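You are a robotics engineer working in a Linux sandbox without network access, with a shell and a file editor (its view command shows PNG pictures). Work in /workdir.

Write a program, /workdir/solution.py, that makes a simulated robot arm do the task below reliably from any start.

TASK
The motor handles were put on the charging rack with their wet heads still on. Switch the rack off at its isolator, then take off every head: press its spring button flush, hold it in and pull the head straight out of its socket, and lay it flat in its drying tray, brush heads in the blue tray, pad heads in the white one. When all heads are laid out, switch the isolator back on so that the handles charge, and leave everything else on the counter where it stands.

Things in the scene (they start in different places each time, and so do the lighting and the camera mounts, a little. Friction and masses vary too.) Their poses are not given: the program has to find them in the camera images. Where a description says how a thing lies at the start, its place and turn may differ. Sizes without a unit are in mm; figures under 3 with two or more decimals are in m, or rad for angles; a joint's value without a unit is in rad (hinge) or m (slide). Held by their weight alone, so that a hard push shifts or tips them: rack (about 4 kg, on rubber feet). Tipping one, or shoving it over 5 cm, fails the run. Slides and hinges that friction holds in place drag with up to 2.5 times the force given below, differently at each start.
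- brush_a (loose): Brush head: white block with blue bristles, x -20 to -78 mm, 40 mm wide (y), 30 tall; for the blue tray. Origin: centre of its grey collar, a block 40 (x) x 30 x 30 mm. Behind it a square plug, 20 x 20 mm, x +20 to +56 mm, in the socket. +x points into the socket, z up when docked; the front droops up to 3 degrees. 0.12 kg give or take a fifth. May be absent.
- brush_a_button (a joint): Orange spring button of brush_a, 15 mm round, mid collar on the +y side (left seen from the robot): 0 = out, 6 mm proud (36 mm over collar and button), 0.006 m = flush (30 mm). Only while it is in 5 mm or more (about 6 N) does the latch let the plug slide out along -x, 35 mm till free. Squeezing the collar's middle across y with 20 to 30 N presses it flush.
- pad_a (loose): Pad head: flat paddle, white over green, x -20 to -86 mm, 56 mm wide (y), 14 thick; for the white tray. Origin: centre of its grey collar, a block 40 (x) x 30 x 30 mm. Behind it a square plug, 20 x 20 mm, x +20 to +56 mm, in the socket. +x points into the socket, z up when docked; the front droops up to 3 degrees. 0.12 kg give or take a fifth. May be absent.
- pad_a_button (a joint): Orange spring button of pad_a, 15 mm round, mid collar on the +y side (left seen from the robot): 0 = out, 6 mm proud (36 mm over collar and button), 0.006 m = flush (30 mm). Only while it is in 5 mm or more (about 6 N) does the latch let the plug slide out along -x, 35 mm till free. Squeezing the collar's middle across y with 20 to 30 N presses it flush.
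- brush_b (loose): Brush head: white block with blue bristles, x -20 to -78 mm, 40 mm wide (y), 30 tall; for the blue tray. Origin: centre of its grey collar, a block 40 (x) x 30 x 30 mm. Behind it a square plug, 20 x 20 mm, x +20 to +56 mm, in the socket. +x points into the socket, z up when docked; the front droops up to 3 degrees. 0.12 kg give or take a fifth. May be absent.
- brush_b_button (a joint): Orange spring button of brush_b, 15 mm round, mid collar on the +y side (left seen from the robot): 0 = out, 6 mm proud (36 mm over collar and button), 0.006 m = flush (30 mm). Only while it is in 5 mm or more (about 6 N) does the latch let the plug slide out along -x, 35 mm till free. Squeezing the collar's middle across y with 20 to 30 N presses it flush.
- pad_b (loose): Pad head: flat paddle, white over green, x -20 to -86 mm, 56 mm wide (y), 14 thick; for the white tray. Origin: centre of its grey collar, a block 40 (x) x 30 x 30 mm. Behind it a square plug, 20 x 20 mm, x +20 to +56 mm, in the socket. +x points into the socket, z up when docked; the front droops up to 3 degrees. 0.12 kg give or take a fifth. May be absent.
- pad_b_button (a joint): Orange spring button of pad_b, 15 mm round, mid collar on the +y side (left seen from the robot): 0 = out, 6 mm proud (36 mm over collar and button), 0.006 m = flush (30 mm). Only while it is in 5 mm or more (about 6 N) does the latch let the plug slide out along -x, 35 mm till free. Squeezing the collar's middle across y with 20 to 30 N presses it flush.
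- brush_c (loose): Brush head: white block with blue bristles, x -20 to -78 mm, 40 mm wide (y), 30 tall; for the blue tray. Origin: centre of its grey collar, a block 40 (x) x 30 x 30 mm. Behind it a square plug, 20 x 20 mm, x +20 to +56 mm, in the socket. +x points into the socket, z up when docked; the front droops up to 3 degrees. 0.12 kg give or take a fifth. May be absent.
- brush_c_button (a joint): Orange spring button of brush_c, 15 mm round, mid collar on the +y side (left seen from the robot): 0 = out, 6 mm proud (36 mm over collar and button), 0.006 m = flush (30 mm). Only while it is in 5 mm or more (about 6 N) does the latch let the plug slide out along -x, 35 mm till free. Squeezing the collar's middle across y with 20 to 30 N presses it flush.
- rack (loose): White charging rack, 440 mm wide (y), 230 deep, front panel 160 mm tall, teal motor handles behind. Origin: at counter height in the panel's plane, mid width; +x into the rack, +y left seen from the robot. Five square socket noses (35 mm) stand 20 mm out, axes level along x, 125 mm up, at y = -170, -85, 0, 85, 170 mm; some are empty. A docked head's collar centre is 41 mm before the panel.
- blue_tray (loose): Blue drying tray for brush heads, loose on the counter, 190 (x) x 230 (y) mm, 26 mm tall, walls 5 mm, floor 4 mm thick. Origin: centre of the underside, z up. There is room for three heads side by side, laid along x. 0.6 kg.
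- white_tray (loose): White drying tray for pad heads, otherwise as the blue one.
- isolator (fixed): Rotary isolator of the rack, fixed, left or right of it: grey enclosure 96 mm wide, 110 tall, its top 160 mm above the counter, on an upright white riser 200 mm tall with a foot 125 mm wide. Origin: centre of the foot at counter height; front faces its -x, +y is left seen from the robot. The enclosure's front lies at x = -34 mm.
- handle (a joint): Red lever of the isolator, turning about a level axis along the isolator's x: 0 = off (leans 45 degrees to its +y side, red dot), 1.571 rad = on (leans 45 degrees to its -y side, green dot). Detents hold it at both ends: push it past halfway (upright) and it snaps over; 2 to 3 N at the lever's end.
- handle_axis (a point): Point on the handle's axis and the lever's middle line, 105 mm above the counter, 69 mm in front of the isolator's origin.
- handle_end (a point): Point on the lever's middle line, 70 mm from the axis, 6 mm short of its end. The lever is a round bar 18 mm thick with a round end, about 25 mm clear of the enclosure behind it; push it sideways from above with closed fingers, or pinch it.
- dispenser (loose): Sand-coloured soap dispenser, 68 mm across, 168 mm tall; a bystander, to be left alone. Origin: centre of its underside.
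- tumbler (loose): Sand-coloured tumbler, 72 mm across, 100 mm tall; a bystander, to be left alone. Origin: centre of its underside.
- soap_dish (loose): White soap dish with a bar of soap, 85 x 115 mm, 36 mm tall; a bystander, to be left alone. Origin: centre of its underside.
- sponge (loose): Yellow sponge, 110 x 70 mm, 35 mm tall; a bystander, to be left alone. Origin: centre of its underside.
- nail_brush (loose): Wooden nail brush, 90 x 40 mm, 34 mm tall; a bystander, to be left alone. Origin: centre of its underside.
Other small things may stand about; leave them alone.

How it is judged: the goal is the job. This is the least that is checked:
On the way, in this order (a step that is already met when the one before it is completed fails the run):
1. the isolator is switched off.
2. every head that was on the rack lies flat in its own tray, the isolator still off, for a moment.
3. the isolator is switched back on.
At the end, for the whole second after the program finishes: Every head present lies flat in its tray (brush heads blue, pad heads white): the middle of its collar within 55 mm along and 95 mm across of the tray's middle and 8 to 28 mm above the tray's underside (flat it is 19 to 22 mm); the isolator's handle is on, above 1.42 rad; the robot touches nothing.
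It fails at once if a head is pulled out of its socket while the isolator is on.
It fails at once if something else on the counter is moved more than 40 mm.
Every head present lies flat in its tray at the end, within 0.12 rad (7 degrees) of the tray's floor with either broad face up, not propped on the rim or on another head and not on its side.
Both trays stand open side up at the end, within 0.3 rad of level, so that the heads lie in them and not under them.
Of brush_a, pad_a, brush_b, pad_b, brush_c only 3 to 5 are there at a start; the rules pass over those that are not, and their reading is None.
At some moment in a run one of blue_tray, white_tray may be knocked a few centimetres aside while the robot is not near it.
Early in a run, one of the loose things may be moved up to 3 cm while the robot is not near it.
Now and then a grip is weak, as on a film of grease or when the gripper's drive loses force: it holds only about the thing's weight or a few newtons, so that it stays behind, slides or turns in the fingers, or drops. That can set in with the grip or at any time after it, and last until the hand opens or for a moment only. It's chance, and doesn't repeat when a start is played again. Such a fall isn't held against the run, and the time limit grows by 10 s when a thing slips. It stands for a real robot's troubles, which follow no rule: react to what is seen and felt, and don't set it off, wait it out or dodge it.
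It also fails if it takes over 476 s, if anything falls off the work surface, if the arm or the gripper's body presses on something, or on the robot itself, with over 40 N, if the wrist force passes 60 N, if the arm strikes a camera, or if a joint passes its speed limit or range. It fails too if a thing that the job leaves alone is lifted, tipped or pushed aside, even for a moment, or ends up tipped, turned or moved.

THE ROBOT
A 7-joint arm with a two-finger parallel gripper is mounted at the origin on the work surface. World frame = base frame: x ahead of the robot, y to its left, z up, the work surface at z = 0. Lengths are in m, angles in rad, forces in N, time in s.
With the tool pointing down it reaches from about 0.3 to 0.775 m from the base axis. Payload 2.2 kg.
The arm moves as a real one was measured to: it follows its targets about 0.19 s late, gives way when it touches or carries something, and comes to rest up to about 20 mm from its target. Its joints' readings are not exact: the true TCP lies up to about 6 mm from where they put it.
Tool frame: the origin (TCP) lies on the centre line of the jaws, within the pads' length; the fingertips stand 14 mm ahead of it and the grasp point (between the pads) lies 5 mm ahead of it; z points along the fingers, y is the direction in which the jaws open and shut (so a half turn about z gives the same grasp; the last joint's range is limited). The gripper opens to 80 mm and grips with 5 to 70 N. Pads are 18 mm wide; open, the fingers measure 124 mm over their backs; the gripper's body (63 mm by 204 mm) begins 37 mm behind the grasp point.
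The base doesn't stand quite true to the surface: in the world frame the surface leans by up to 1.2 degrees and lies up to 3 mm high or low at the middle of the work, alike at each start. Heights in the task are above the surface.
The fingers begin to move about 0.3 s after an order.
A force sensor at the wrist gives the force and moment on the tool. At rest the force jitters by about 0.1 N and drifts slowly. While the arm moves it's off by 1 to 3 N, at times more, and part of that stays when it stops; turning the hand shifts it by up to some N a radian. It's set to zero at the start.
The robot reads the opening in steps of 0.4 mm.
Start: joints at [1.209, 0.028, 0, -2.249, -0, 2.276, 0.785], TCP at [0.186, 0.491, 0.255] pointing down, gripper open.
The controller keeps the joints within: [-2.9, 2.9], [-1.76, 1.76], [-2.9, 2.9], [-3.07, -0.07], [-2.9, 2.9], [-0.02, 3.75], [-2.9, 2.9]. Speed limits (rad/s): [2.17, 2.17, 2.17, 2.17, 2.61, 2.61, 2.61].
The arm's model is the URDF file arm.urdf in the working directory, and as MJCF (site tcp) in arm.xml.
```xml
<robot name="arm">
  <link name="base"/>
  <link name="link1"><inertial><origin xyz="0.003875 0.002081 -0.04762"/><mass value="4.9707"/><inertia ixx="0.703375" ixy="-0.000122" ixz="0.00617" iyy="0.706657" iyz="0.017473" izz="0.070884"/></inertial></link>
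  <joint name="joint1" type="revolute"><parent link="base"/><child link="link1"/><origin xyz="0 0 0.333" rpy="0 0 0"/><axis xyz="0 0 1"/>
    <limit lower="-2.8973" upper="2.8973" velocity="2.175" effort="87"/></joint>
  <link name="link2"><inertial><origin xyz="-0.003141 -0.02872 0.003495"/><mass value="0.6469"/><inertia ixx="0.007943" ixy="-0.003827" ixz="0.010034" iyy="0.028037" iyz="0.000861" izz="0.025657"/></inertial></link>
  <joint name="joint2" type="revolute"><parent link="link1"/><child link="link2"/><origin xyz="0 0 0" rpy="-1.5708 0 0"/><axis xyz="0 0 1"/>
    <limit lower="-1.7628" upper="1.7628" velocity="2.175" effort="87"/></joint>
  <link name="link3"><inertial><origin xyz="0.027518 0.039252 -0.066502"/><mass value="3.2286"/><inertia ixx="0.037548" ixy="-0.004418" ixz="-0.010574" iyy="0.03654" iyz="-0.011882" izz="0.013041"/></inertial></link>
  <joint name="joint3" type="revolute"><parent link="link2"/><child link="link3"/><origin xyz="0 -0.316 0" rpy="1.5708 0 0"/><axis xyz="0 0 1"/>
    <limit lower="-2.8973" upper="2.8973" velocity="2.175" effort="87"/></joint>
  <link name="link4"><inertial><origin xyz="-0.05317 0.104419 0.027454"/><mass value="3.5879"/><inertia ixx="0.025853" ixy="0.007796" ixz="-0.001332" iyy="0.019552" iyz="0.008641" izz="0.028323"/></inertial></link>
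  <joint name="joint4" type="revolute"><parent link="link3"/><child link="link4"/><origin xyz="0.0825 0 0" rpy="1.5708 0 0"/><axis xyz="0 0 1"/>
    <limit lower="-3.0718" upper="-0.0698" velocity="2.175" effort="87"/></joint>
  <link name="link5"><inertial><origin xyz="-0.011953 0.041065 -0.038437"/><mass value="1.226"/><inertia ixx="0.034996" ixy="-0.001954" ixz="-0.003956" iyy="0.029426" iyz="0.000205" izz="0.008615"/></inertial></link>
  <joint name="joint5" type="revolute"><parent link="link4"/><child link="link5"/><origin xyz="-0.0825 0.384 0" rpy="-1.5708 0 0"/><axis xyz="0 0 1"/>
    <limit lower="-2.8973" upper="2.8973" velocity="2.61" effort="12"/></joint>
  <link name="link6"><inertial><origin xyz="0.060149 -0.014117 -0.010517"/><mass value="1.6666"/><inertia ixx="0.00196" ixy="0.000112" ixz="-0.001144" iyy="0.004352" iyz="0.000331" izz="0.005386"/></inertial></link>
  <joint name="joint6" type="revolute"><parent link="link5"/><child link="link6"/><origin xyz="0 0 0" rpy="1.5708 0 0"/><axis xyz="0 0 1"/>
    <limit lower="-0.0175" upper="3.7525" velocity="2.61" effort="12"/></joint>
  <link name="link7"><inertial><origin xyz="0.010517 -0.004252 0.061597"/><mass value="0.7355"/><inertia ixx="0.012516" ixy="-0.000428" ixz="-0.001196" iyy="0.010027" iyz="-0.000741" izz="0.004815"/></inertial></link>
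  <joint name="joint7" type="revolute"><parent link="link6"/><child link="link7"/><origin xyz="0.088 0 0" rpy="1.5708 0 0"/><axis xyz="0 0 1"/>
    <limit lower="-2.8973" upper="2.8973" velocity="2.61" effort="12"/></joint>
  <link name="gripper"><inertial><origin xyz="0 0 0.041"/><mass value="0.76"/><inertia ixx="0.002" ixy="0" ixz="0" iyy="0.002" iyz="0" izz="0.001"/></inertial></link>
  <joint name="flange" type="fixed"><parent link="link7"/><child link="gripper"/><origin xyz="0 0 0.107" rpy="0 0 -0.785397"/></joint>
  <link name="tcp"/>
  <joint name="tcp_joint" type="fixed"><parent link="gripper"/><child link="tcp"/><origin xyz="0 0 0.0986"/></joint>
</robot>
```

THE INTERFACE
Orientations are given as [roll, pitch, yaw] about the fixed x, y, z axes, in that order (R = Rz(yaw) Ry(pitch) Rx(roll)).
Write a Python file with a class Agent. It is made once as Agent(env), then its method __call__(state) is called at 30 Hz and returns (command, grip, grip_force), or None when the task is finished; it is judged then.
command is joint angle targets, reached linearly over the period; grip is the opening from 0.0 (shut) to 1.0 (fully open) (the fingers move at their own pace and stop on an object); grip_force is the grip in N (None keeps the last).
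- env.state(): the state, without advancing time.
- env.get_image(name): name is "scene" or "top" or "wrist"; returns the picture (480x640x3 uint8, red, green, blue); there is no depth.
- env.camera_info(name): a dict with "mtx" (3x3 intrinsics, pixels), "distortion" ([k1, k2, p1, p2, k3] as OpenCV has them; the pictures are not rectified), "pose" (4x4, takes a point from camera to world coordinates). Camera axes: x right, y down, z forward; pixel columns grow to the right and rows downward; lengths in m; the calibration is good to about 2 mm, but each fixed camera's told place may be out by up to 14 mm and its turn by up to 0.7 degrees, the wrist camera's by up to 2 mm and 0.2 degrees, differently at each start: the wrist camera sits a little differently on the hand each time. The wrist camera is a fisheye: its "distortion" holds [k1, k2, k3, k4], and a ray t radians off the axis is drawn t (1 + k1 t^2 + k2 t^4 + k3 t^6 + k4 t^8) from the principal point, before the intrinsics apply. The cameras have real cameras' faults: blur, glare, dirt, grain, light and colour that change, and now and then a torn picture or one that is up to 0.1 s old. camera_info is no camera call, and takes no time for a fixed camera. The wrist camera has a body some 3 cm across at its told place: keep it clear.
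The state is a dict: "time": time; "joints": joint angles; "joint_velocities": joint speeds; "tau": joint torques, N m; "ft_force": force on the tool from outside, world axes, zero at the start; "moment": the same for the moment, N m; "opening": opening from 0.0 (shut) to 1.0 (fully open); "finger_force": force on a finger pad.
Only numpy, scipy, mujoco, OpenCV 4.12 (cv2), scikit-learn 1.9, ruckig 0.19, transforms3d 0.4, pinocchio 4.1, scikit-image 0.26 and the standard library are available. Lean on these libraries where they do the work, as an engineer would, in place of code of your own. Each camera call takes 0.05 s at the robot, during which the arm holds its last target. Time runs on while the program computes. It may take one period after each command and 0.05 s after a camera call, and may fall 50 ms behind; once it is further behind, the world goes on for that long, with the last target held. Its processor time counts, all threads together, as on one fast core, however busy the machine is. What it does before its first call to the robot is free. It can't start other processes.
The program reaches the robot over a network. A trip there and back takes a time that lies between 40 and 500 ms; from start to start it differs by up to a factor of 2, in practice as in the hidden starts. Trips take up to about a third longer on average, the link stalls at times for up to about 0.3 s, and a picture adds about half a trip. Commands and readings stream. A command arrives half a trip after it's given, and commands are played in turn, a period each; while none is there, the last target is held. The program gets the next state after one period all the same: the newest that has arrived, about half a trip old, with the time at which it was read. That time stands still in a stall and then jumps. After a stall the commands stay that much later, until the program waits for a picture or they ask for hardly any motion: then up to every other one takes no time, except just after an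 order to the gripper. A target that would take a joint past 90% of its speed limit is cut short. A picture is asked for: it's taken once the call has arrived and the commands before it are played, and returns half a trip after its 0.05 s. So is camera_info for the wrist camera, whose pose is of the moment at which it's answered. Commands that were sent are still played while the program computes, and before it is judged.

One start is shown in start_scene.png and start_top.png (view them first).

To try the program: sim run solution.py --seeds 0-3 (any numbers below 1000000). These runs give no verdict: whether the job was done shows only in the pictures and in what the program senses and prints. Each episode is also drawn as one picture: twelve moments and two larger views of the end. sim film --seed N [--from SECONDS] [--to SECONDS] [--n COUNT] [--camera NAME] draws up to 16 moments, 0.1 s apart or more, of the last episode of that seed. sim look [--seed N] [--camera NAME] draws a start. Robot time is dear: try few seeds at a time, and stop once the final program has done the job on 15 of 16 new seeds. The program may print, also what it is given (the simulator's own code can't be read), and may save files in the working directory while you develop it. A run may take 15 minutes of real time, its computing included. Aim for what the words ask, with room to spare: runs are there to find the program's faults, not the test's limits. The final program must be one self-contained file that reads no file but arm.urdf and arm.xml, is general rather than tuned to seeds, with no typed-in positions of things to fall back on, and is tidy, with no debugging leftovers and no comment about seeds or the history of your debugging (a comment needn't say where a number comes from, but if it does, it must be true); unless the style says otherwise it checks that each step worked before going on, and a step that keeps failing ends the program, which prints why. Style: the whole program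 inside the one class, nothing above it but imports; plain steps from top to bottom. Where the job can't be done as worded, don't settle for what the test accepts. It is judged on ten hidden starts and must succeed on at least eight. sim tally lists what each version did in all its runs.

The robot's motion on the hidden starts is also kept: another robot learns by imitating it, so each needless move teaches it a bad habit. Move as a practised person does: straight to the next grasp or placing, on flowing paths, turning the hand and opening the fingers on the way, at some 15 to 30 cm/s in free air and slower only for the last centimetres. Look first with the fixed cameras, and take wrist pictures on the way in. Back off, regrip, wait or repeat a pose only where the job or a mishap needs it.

View /workdir/start_scene.png

View /workdir/start_top.png

```bash
cd /workdir; ls -la; cat arm.xml; sim --help; nproc; which python python3; python3 -V
```

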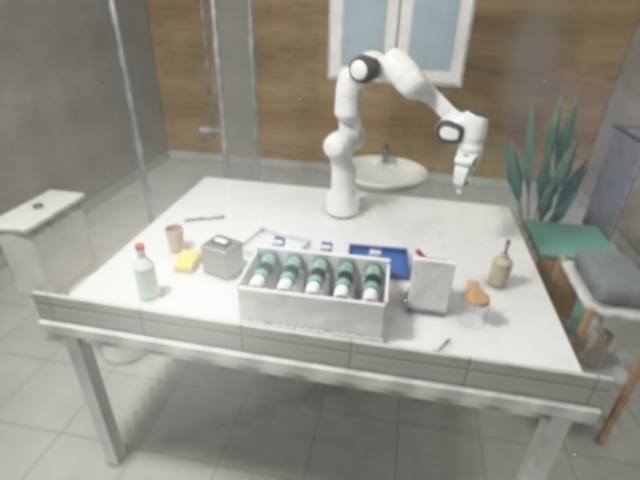

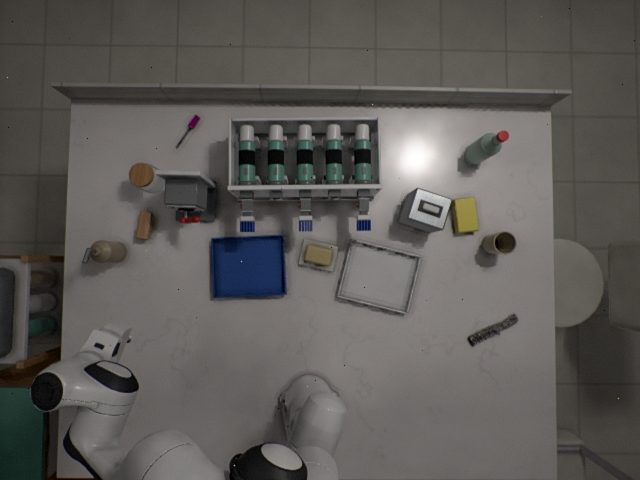

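```text
total 684
drwxr-xr-x  3 agent agent   4096 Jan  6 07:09 .
drwxr-xr-x 23 root  root    4096 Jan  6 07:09 ..
-rw-r--r--  1 agent agent   3571 Jan  1  1970 arm.urdf
-rw-r--r--  1 agent agent   2543 Jan  1  1970 arm.xml
drwxr-xr-x  2 agent agent   4096 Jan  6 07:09 pics
-rw-r--r--  1 agent agent 291296 Jan  1  1970 start_scene.png
-rw-r--r--  1 agent agent 381804 Jan  1  1970 start_top.png
<mujoco model="arm">
  <compiler angle="radian" eulerseq="XYZ"/>
  <worldbody>
    <body name="link1" pos="0 0 0.333" euler="0 0 0">
      <joint name="joint1" axis="0 0 1" range="-2.8973 2.8973" armature="0.0796"/>
      <inertial pos="0.003875 0.002081 -0.04762" mass="4.9707" fullinertia="0.703375 0.706657 0.070884 -0.000122 0.00617 0.017473"/>
      <body name="link2" pos="0 0 0" euler="-1.5708 0 0">
        <joint name="joint2" axis="0 0 1" range="-1.7628 1.7628" armature="0.0638"/>
        <inertial pos="-0.003141 -0.02872 0.003495" mass="0.6469" fullinertia="0.007943 0.028037 0.025657 -0.003827 0.010034 0.000861"/>
        <body name="link3" pos="0 -0.316 0" euler="1.5708 0 0">
          <joint name="joint3" axis="0 0 1" range="-2.8973 2.8973" armature="0.0486"/>
          <inertial pos="0.027518 0.039252 -0.066502" mass="3.2286" fullinertia="0.037548 0.03654 0.013041 -0.004418 -0.010574 -0.011882"/>
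          <body name="link4" pos="0.0825 0 0" euler="1.5708 0 0">
            <joint name="joint4" axis="0 0 1" range="-3.0718 -0.0698" armature="0.003"/>
            <inertial pos="-0.05317 0.104419 0.027454" mass="3.5879" fullinertia="0.025853 0.019552 0.028323 0.007796 -0.001332 0.008641"/>
            <body name="link5" pos="-0.0825 0.384 0" euler="-1.5708 0 0">
              <joint name="joint5" axis="0 0 1" range="-2.8973 2.8973" armature="0.0366"/>
              <inertial pos="-0.011953 0.041065 -0.038437" mass="1.226" fullinertia="0.034996 0.029426 0.008615 -0.001954 -0.003956 0.000205"/>
              <body name="link6" pos="0 0 0" euler="1.5708 0 0">
                <joint name="joint6" axis="0 0 1" range="-0.0175 3.7525" armature="0.018"/>
                <inertial pos="0.060149 -0.014117 -0.010517" mass="1.6666" fullinertia="0.00196 0.004352 0.005386 0.000112 -0.001144 0.000331"/>
                <body name="link7" pos="0.088 0 0" euler="1.5708 0 0">
                  <joint name="joint7" axis="0 0 1" range="-2.8973 2.8973" armature="0.0182"/>
                  <inertial pos="0.010517 -0.004252 0.061597" mass="0.7355" fullinertia="0.012516 0.010027 0.004815 -0.000428 -0.001196 -0.000741"/>
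                  <body name="gripper" pos="0 0 0.107" euler="0 0 -0.785397">
                    <inertial pos="0 0 0.041" mass="0.76" diaginertia="0.002 0.002 0.001"/>
                    <site name="tcp" pos="0 0 0.0986"/>
                  </body>
                </body>
              </body>
            </body>
          </body>
        </body>
      </body>
    </body>
  </worldbody>
</mujoco>usage: sim [-h] {run,look,film,tally} ...

positional arguments:
  {run,look,film,tally}

options:
  -h, --help            show this help message and exit
4
/bin/python
/bin/python3
Python 3.13.15
```

```bash
cd /workdir; for c in run look film tally; do sim $c --help; done; ls pics; sim look --seed 1 --camera top; sim look --seed 1 --camera wrist; python -c "import cv2, matplotlib; print(1)"; pip list 2>/dev/null
```

```text
usage: sim run [-h] [--seeds SEEDS] [--film] program

positional arguments:
  program

options:
  -h, --help     show this help message and exit
  --seeds SEEDS
  --film
usage: sim look [-h] [--seed SEED] [--camera CAMERA]

options:
  -h, --help       show this help message and exit
  --seed SEED
  --camera CAMERA
usage: sim film [-h] [--seed SEED] [--from START] [--to STOP] [--n N]
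                [--camera CAMERA]

options:
  -h, --help       show this help message and exit
  --seed SEED
  --from START
  --to STOP
  --n N
  --camera CAMERA
usage: sim tally [-h] [program]

positional arguments:
  program

options:
  -h, --help  show this help message and exit
picture: /workdir/pics/look_1.png
picture: /workdir/pics/look_2.png
Traceback (most recent call last):
  File "<string>", line 1, in <module>
    import cv2, matplotlib; print(1)
    ^^^^^^^^^^^^^^^^^^^^^^
ModuleNotFoundError: No module named 'matplotlib'
```

```bash
cd /workdir; for s in 2 3 4 5 6 7; do sim look --seed $s --camera top; done; python -c "
import cv2,numpy as np
ims=[cv2.imread(f'pics/look_{i}.png') for i in range(3,9)]
print([i.shape for i in ims])
cv2.imwrite('m.png',np.vstack([np.hstack(ims[0:2]),np.hstack(ims[2:4]),np.hstack(ims[4:6])]))"
```

View /workdir/pics/look_1.png

View /workdir/pics/look_2.png

View /workdir/m.png

```text
picture: /workdir/pics/look_3.png
picture: /workdir/pics/look_4.png
picture: /workdir/pics/look_5.png
picture: /workdir/pics/look_6.png
picture: /workdir/pics/look_7.png
picture: /workdir/pics/look_8.png
[(480, 640, 3), (480, 640, 3), (480, 640, 3), (480, 640, 3), (480, 640, 3), (480, 640, 3)]
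```

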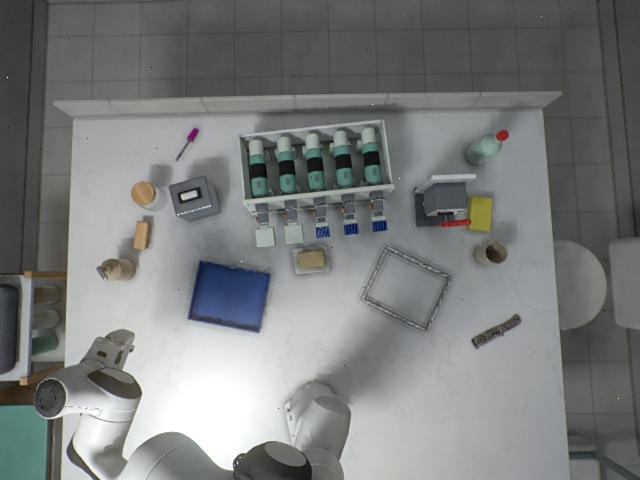

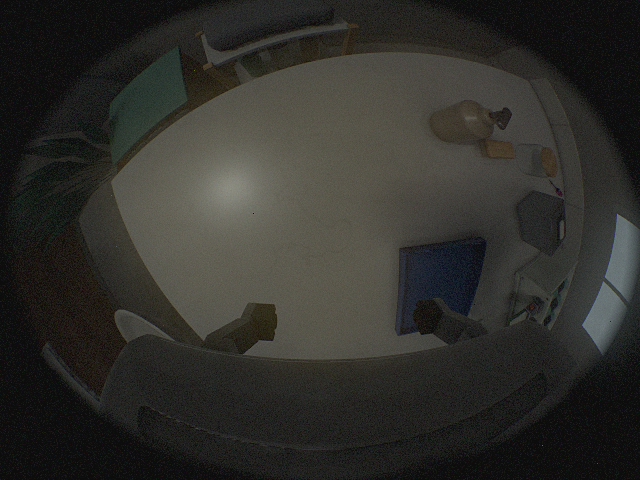

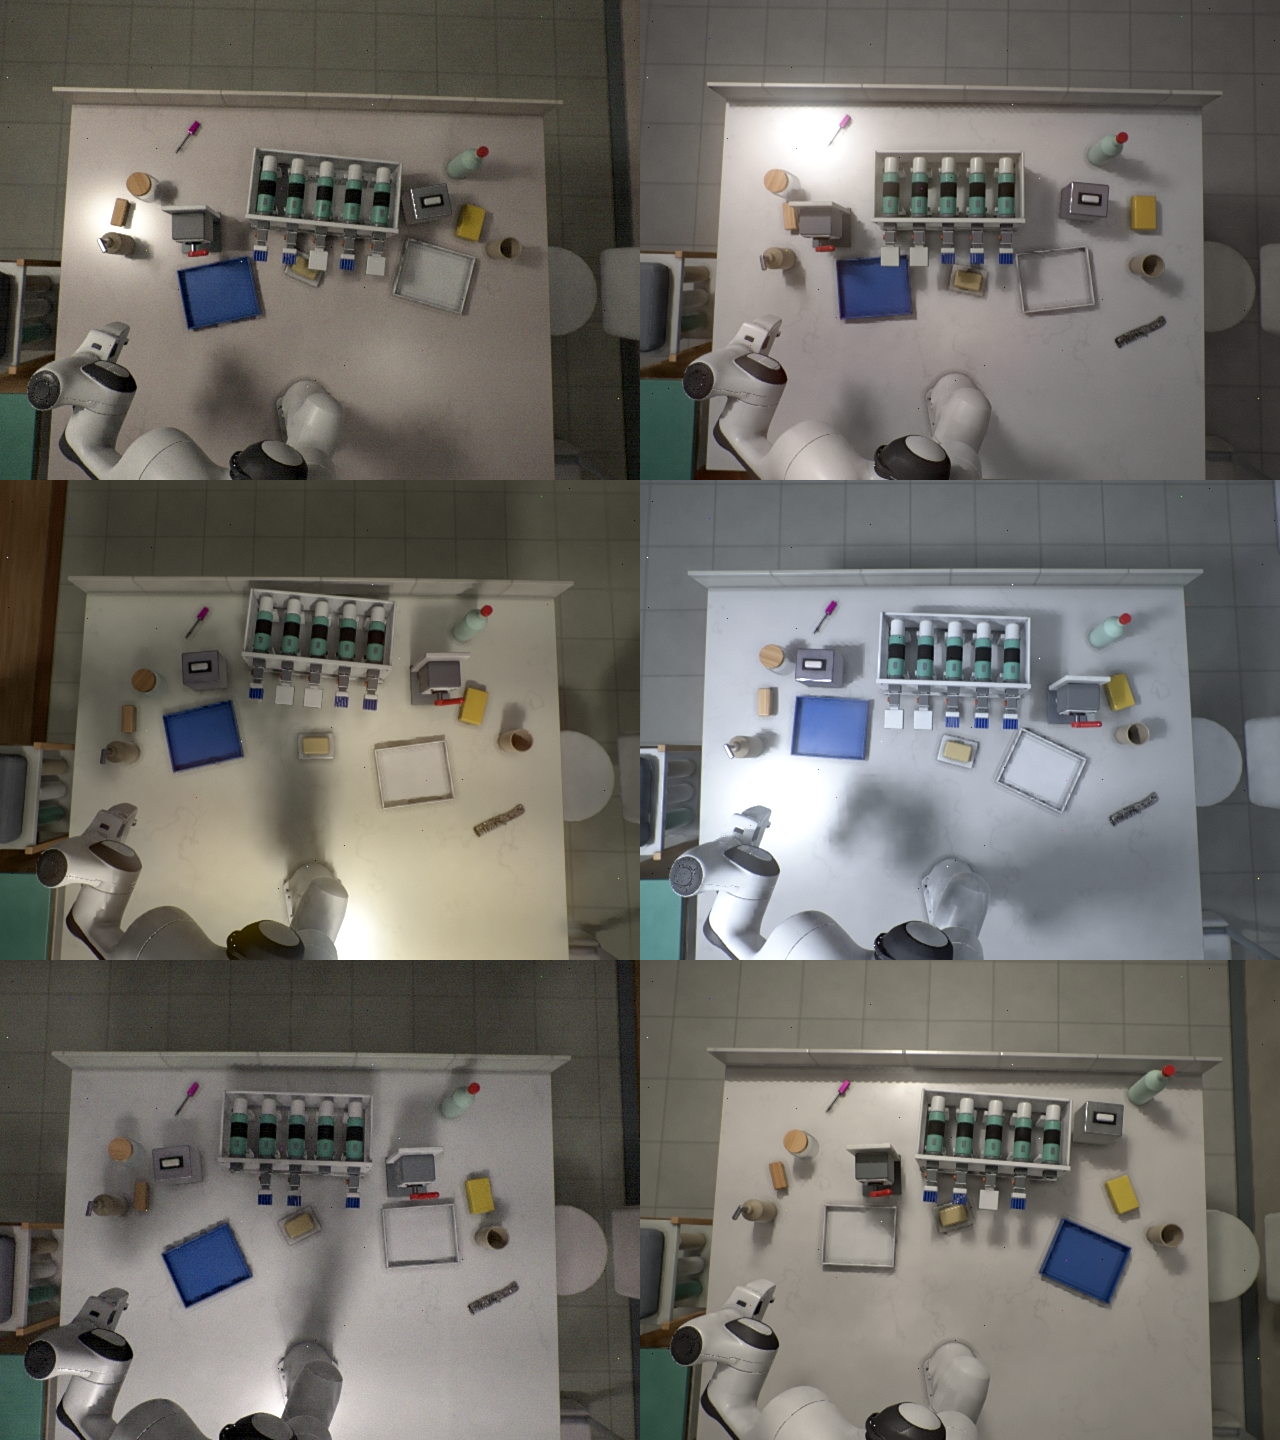

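```bash
cd /workdir; mkdir -p data; cat > probe0.py <<'E'
import numpy as np, pickle, time, os
class Agent:
    def __init__(s, env):
        s.env=env; d={}
        for n in ("top","scene","wrist"):
            t=env.state()['time']
            d[n+'_info']=env.camera_info(n); d[n]=[env.get_image(n) for _ in range(3 if n=='top' else 1)]
            print(n,env.state()['time']-t)
        d['state']=env.state()
        k=len(os.listdir('/workdir/data'))
        pickle.dump(d,open(f'/workdir/data/s_{time.time():.3f}.pkl','wb'))
        np.set_printoptions(precision=4,suppress=True)
        for n in ("top","scene","wrist"): print(n,d[n+'_info'])
        print(d['state'], dir(env))
    def __call__(s,state): return None
E
time sim run probe0.py --seeds 0-1; ls data
```

```text
seed 0: ran (4.45 s)
  peaks (forces smoothed over 0.04 s; joint_speed as a share of its limit): {'wrist_N': 0.04, 'joint_speed': 0.0}
  printed:
    top 1.5167
    scene 0.5666
    wrist 0.8999999999999999
    top {'mtx': array([[393.66,   0.  , 311.07],
           [  0.  , 392.64, 241.75],
           [  0.  ,   0.  ,   1.  ]]), 'distortion': array([-0.0514,  0.0538, -0.0002,  0.0007, -0.0175]), 'pose': array([[-0.0131, -0.9965,  0.0827,  0.4146],
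           [-0.9999,  0.0122, -0.0108,  0.0066],
           [ 0.0098, -0.0828, -0.9965,  1.2507],
           [ 0.    ,  0.    ,  0.    ,  1.    ]])}
    scene {'mtx': array([[436.0267,   0.    , 319.5   ],
           [  0.    , 436.0267, 239.5   ],
           [  0.    ,   0.    ,   1.    ]]), 'distortion': array([-0.05,  0.06,  0.  ,  0.  ,  0.  ]), 'pose': array([[-0.171 ,  0.5054, -0.8458,  1.8065],
           [ 0.9853,  0.0904, -0.1452,  0.2409],
           [ 0.0031, -0.8581, -0.5134,  0.9153],
           [ 0.    ,  0.    ,  0.    ,  1.    ]])}
    wrist {'mtx': array([[217.0933,   0.    , 319.3533],
           [  0.    , 193.2133, 245.9667],
           [  0.    ,   0.    ,   1.    ]]), 'distortion': array([-0.0148, -0.0311,  0.0097, -0.001 ]), 'pose': array([[ 0.9349, -0.3308, -0.1284,  0.1969],
           [-0.3549, -0.8703, -0.3414,  0.5709],
           [ 0.0012,  0.3648, -0.9311,  0.3282],
           [ 0.    ,  0.    ,  0.    ,  1.    ]])}
    {'time': 2.9833, 'joints': array([ 1.2089,  0.034 ,  0.0001, -2.2485, -0.    ,  2.2765,  0.7854]), 'joint_velocities': array([-0.0007, -0.    , -0.0008, -0.0001, -0.001 , -0.0009,  0.0004]), 'tau': array([  0.2868, -30.2154,   0.3333,  21.4781,   0.487 ,   2.451 ,
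             0.0038]), 'ft_force': array([0.1191, 0.0765, 0.0525]), 'moment': array([-0.0079, -0.0049,  0.0019]), 'finger_force': 0.0, 'opening': 0.9995652173913042} ['Unreachable', '__class__', '__delattr__', '__dict__', '__dir__', '__doc__', '__eq__', '__format__', '__ge__', '__getattribute__', '__getstate__', '__gt__', '__hash__', '__init__', '__init_subclass__', '__le__', '__lt__', '__module__', '__ne__', '__new__', '__reduce__', '__reduce_ex__', '__repr__', '__setattr__', '__sizeof__', '__str__', '__subclasshook__', '__weakref__', 'camera_info', 'get_image', 'state']
seed 1: ran (3.78 s)
  peaks (forces smoothed over 0.04 s; joint_speed as a share of its limit): {'wrist_N': 0.04, 'joint_speed': 0.0}
  printed:
    top 1.2167
    scene 0.4416000000000002
    wrist 0.6917
    top {'mtx': array([[393.66,   0.  , 311.07],
           [  0.  , 392.64, 241.75],
           [  0.  ,   0.  ,   1.  ]]), 'distortion': array([-0.0514,  0.0538, -0.0002,  0.0007, -0.0175]), 'pose': array([[-0.0198, -0.9955,  0.0931,  0.3871],
           [-0.9998,  0.0197, -0.0024,  0.0203],
           [ 0.0005, -0.0932, -0.9956,  1.2651],
           [ 0.    ,  0.    ,  0.    ,  1.    ]])}
    scene {'mtx': array([[436.0267,   0.    , 319.5   ],
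           [  0.    , 436.0267, 239.5   ],
           [  0.    ,   0.    ,   1.    ]]), 'distortion': array([-0.05,  0.06,  0.  ,  0.  ,  0.  ]), 'pose': array([[-0.1551,  0.4984, -0.853 ,  1.8131],
           [ 0.9879,  0.0799, -0.1329,  0.2214],
           [ 0.0019, -0.8633, -0.5048,  0.8695],
           [ 0.    ,  0.    ,  0.    ,  1.    ]])}
    wrist {'mtx': array([[217.0933,   0.    , 319.3533],
           [  0.    , 193.2133, 245.9667],
           [  0.    ,   0.    ,   1.    ]]), 'distortion': array([-0.0148, -0.0311,  0.0097, -0.001 ]), 'pose': array([[ 0.9349, -0.3308, -0.1284,  0.1969],
           [-0.3549, -0.8703, -0.3414,  0.5709],
           [ 0.0012,  0.3648, -0.9311,  0.3283],
           [ 0.    ,  0.    ,  0.    ,  1.    ]])}
    {'time': 2.35, 'joints': array([ 1.2089,  0.034 ,  0.0001, -2.2485, -0.    ,  2.2765,  0.7854]), 'joint_velocities': array([-0.0013,  0.0007,  0.0003,  0.001 ,  0.0004, -0.0002, -0.0016]), 'tau': array([  0.2936, -30.2283,   0.3122,  21.5078,   0.4878,   2.4551,
             0.0272]), 'ft_force': array([ 0.0532, -0.0556, -0.0251]), 'moment': array([0.0059, 0.0055, 0.0027]), 'finger_force': 0.0, 'opening': 0.9995652173913042} ['Unreachable', '__class__', '__delattr__', '__dict__', '__dir__', '__doc__', '__eq__', '__format__', '__ge__', '__getattribute__', '__getstate__', '__gt__', '__hash__', '__init__', '__init_subclass__', '__le__', '__lt__', '__module__', '__ne__', '__new__', '__reduce__', '__reduce_ex__', '__repr__', '__setattr__', '__sizeof__', '__str__', '__subclasshook__', '__weakref__', 'camera_info', 'get_image', 'state']
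2 run
s_1799219632.408.pkl
s_1799219635.191.pkl

real	0m25.785s
user	0m0.043s
sys	0m0.008s
```

```bash
cd /workdir; cat > t1.py <<'E'
import pickle,glob,cv2,numpy as np,mujoco
np.set_printoptions(precision=4,suppress=True)
out=[]
for f in sorted(glob.glob('data/s_*')):
    d=pickle.load(open(f,'rb')); I=d['top_info']; T=I['pose']
    xs=np.arange(.95,.25,-.001); ys=np.arange(.6,-.6,-.001)
    X,Y=np.meshgrid(xs,ys,indexing='ij'); P=np.stack([X,Y,X*0+.14],-1).reshape(-1,3)
    pc=(P-T[:3,3])@T[:3,:3]
    uv=cv2.projectPoints(pc,np.zeros(3),np.zeros(3),I['mtx'],I['distortion'])[0].reshape(*X.shape,2).astype('f')
    out.append(cv2.remap(d['top'][0],uv,None,cv2.INTER_CUBIC)[...,::-1])
    m=mujoco.MjModel.from_xml_path('arm.xml');D=mujoco.MjData(m);D.qpos[:]=d['state']['joints'];mujoco.mj_kinematics(m,D)
    H=np.eye(4);H[:3,:3]=D.site_xmat[0].reshape(3,3);H[:3,3]=D.site_xpos[0]
    print(H,np.linalg.inv(H)@d['wrist_info']['pose'])
cv2.imwrite('m.png',np.vstack(out))
E
python t1.py
```

View /workdir/m.png

```text
[[ 0.354   0.9353 -0.0021  0.1857]
 [ 0.9352 -0.354  -0.0056  0.4907]
 [-0.006  -0.     -1.      0.2516]
 [ 0.      0.      0.      1.    ]] [[-0.001  -0.9333 -0.3592  0.0786]
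 [ 1.     -0.0014  0.0008 -0.0179]
 [-0.0012 -0.3592  0.9333 -0.0771]
 [ 0.      0.      0.      1.    ]]
[[ 0.354   0.9353 -0.0021  0.1857]
 [ 0.9352 -0.354  -0.0056  0.4907]
 [-0.006  -0.     -1.      0.2516]
 [ 0.      0.      0.      1.    ]] [[-0.001  -0.9333 -0.3592  0.0786]
 [ 1.     -0.0014  0.0008 -0.0179]
 [-0.0012 -0.3592  0.9333 -0.0771]
 [ 0.      0.      0.      1.    ]]
```

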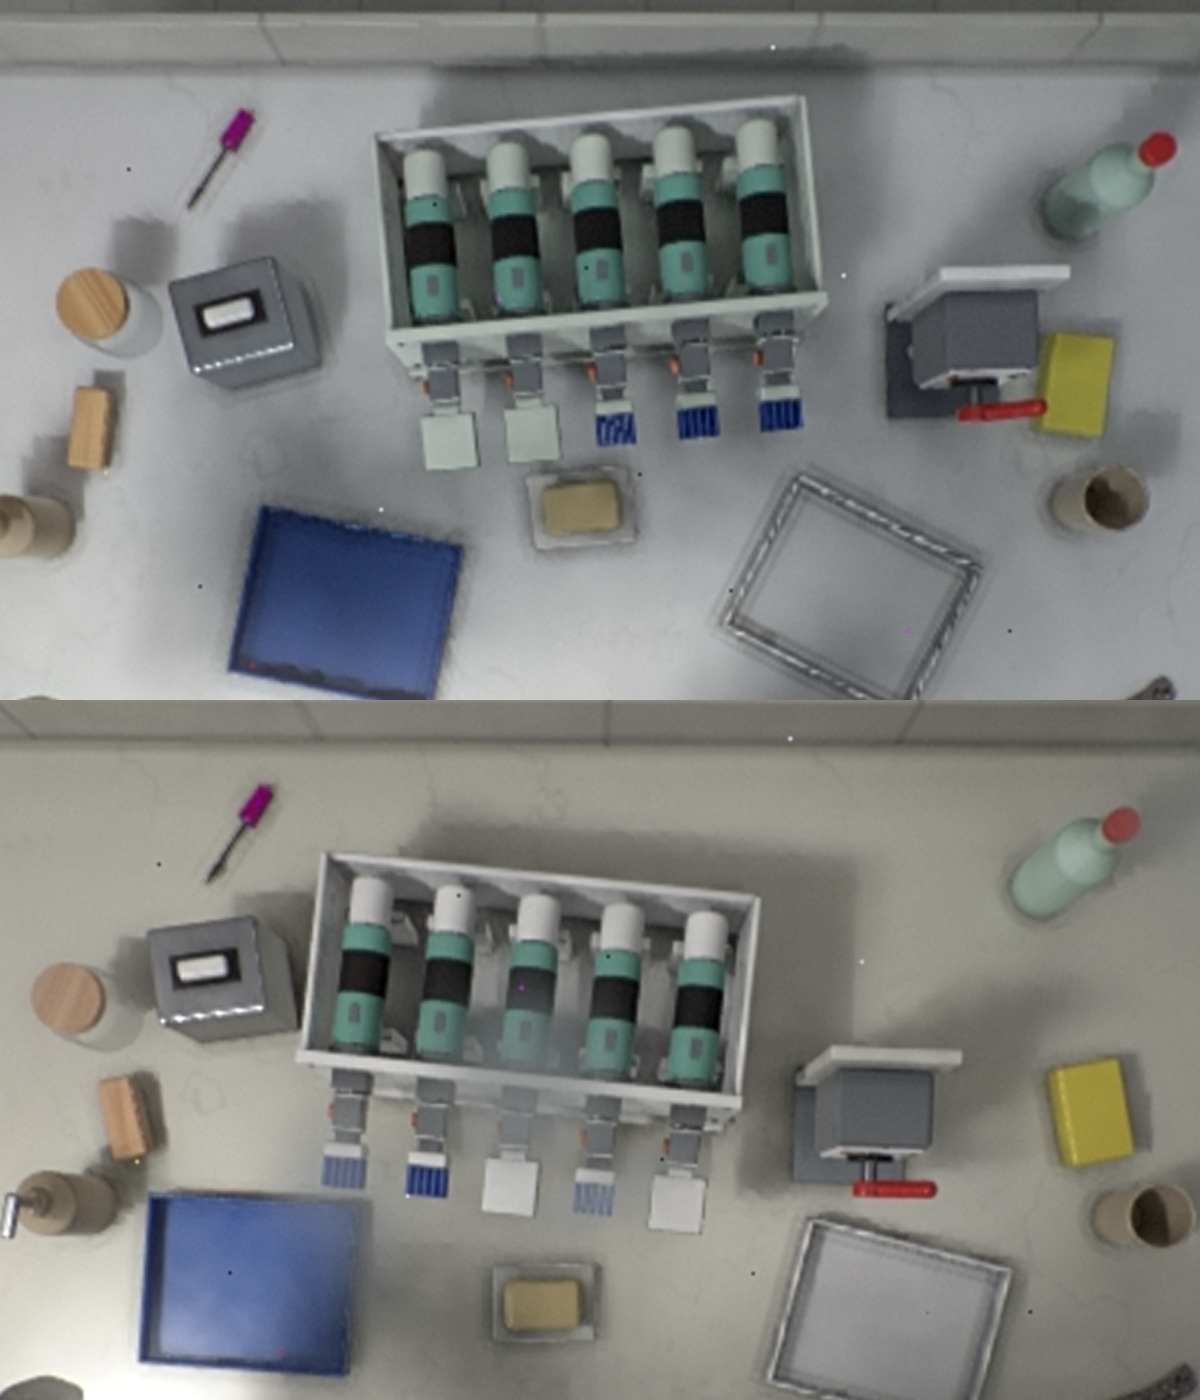

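```bash
cd /workdir; cat > probe1.py <<'E'
import numpy as np, pickle, time, mujoco
from scipy.spatial.transform import Rotation as Ro
class Agent:
    def __init__(s, env):
        s.env=env; s.m=mujoco.MjModel.from_xml_path('/workdir/arm.xml'); s.d=mujoco.MjData(s.m)
        s.log=[]; s.pics=[]; s.g=s.job(); s.grip=1.; s.n=0
    def fk(s,q):
        s.d.qpos[:]=q; mujoco.mj_kinematics(s.m,s.d); mujoco.mj_comPos(s.m,s.d)
        J=np.zeros((6,7)); mujoco.mj_jacSite(s.m,s.d,J[:3],J[3:],0)
        return s.d.site_xpos[0].copy(), s.d.site_xmat[0].reshape(3,3).copy(), J
    def ik(s,x,q):
        R=Ro.from_euler('xyz',[np.pi,-x[4],x[3]]).as_matrix(); q=q.copy()
        for _ in range(4):
            p,r,J=s.fk(q); e=np.r_[x[:3]-p,Ro.from_matrix(R@r.T).as_rotvec(),-q[2]]
            q+=np.linalg.solve(np.vstack([J,np.eye(7)[2]]),e)
        return q
    def go(s,x,T,hold=1.0):
        x=np.array(x,float); x0=s.x.copy(); n=int(T*30)
        for i in range(1,n+1+int(hold*30)):
            u=min(1,i/n); u=u**3*(10-15*u+6*u*u); s.x=x0+(x-x0)*u; s.q=s.ik(s.x,s.q); yield s.q,s.grip,30
    def pic(s,top=False):
        im=s.env.get_image('wrist'); st=s.env.state(); inf=s.env.camera_info('wrist')
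        s.pics.append(dict(im=im,st=st,info=inf,x=s.x.copy(),top=s.env.get_image('top') if top else None))
        print(np.round(s.x,3),np.round((s.fk(st['joints'])[0]-s.x[:3])*1e3,1),np.round(st['joints']-s.q,4),np.round(st['ft_force'],1))
    def job(s):
        s.q=s.st['joints'].copy(); s.x=np.r_[s.fk(s.q)[0],1.209,0]
        top=s.env.get_image('top'); ti=s.env.camera_info('top')
        yield from s.go([.45,.2,.3,0,0],2.); s.grip=0
        yield from s.go([.50,-.36,.28,0,.0],2.5); s.pic(True)
        yield from s.go([.53,-.36,.24,0,.3],1.); s.pic()
        s.grip=.78
        yield from s.go([.55,-.17,.26,.08,0],1.5); s.pic(True)
        yield from s.go([.59,-.17,.21,.08,0],1.); s.pic()
        yield from s.go([.58,-.0,.21,.08,0.25],1.); s.pic()
        yield from s.go([.58,-.0,.17,.08,0.25],1.); s.pic()
        yield from s.go([.53,-.0,.20,.08,0.25],1.); s.pic()
        yield from s.go([.33,.29,.16,-.2,0],2.); s.pic(True)
        yield from s.go([.33,.29,.08,-.2,0],1.); s.pic()
        yield from s.go([.33,.29,.2,-.2,0],1.,.2)
        yield from s.go([.42,0,.2,-.2,0],1.5,.2)
        yield from s.go([.33,-.29,.16,-.5,0],2.); s.pic(True)
        for k in range(3):
          for a in (.03,-.03):
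            x=s.x.copy(); x[k]+=a; yield from s.go(x,1.5,.5)
        pickle.dump(dict(log=s.log,pics=s.pics,top=top,ti=ti),open('/workdir/data/p1.pkl','wb'))
    def __call__(s,st):
        s.st=st; r=next(s.g,None)
        if r: s.log.append((st,r[0].copy(),r[1],len(s.pics)))
        return r
E
sim run probe1.py --seeds 1; python -c "
import pickle,cv2,numpy as np
d=pickle.load(open('data/p1.pkl','rb'));ims=[(255*(p['im'][...,::-1]/255.)**.7).astype('uint8') for p in d['pics']]
cv2.imwrite('m.png',np.vstack([np.hstack(ims[i:i+2]) for i in (0,2,4)]))
cv2.imwrite('m2.png',np.vstack([np.hstack(ims[i:i+2]) for i in (6,8)]+[np.hstack([d['pics'][i]['top'][...,::-1] for i in (2,9)])]))"
```

View /workdir/m.png

View /workdir/m2.png

```text
seed 1: ran (52.68 s)
  peaks (forces smoothed over 0.04 s; joint_speed as a share of its limit): {'wrist_N': 1.71, 'joint_speed': 0.43}
  printed:
    [ 0.5  -0.36  0.28  0.    0.  ] [-0.8  2.1 -6.3] [ 0.0207 -0.0062 -0.0188 -0.0299  0.      0.0393  0.0231] [-1.6  0.  -0.1]
    [ 0.53 -0.36  0.24  0.    0.3 ] [ 0.4 -1.3 -4.6] [ 0.015   0.0142 -0.0163  0.014  -0.0213 -0.0151  0.0316] [-1.8  0.3 -0.2]
    [ 0.55 -0.17  0.26  0.08  0.  ] [  7.2  -0.1 -10.6] [-0.0008  0.0281  0.0002  0.0061  0.0233  0.033  -0.0309] [-1.6 -0.3 -0. ]
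    [ 0.59 -0.17  0.21  0.08  0.  ] [-5.   1.2 -4.8] [-0.0042 -0.0025  0.0002 -0.0156  0.0233  0.0034 -0.0333] [-1.8 -0.2 -0. ]
    [0.58 0.   0.21 0.08 0.25] [ 5.7  1.2 -9. ] [ 0.003   0.0347 -0.001   0.0287 -0.0043 -0.0112 -0.0173] [-1.3 -0.2 -0.2]
    [0.58 0.   0.17 0.08 0.25] [-0.6  0.3 -4.1] [ 0.0011  0.0094 -0.001   0.0072 -0.013  -0.0128 -0.0078] [-1.7 -0.   0. ]
    [0.53 0.   0.2  0.08 0.25] [ 5.9  0.2 -8.5] [ 0.0015  0.0344 -0.001   0.0209 -0.0105  0.0072 -0.0102] [-1.7  0.  -0.4]
    [ 0.33  0.29  0.16 -0.2   0.  ] [-0.1 -3.1 -4.1] [-0.0071  0.0019  0.0028 -0.0173 -0.0135  0.0327 -0.0169] [-1.9  0.   0.1]
    [ 0.33  0.29  0.08 -0.2   0.  ] [-2.8 -4.5 -3.1] [-0.0071  0.0018  0.0028 -0.0066 -0.013  -0.0052 -0.0164] [-1.8  0.1  0. ]
    [ 0.33 -0.29  0.16 -0.5   0.  ] [-3.2  5.2 -2.7] [ 0.0214 -0.0042 -0.0164 -0.0119 -0.013  -0.0036  0.0301] [-1.9  0.6  0.2]
seed 1 drawn, picture: /workdir/pics/film_3_1.png
1 run
```

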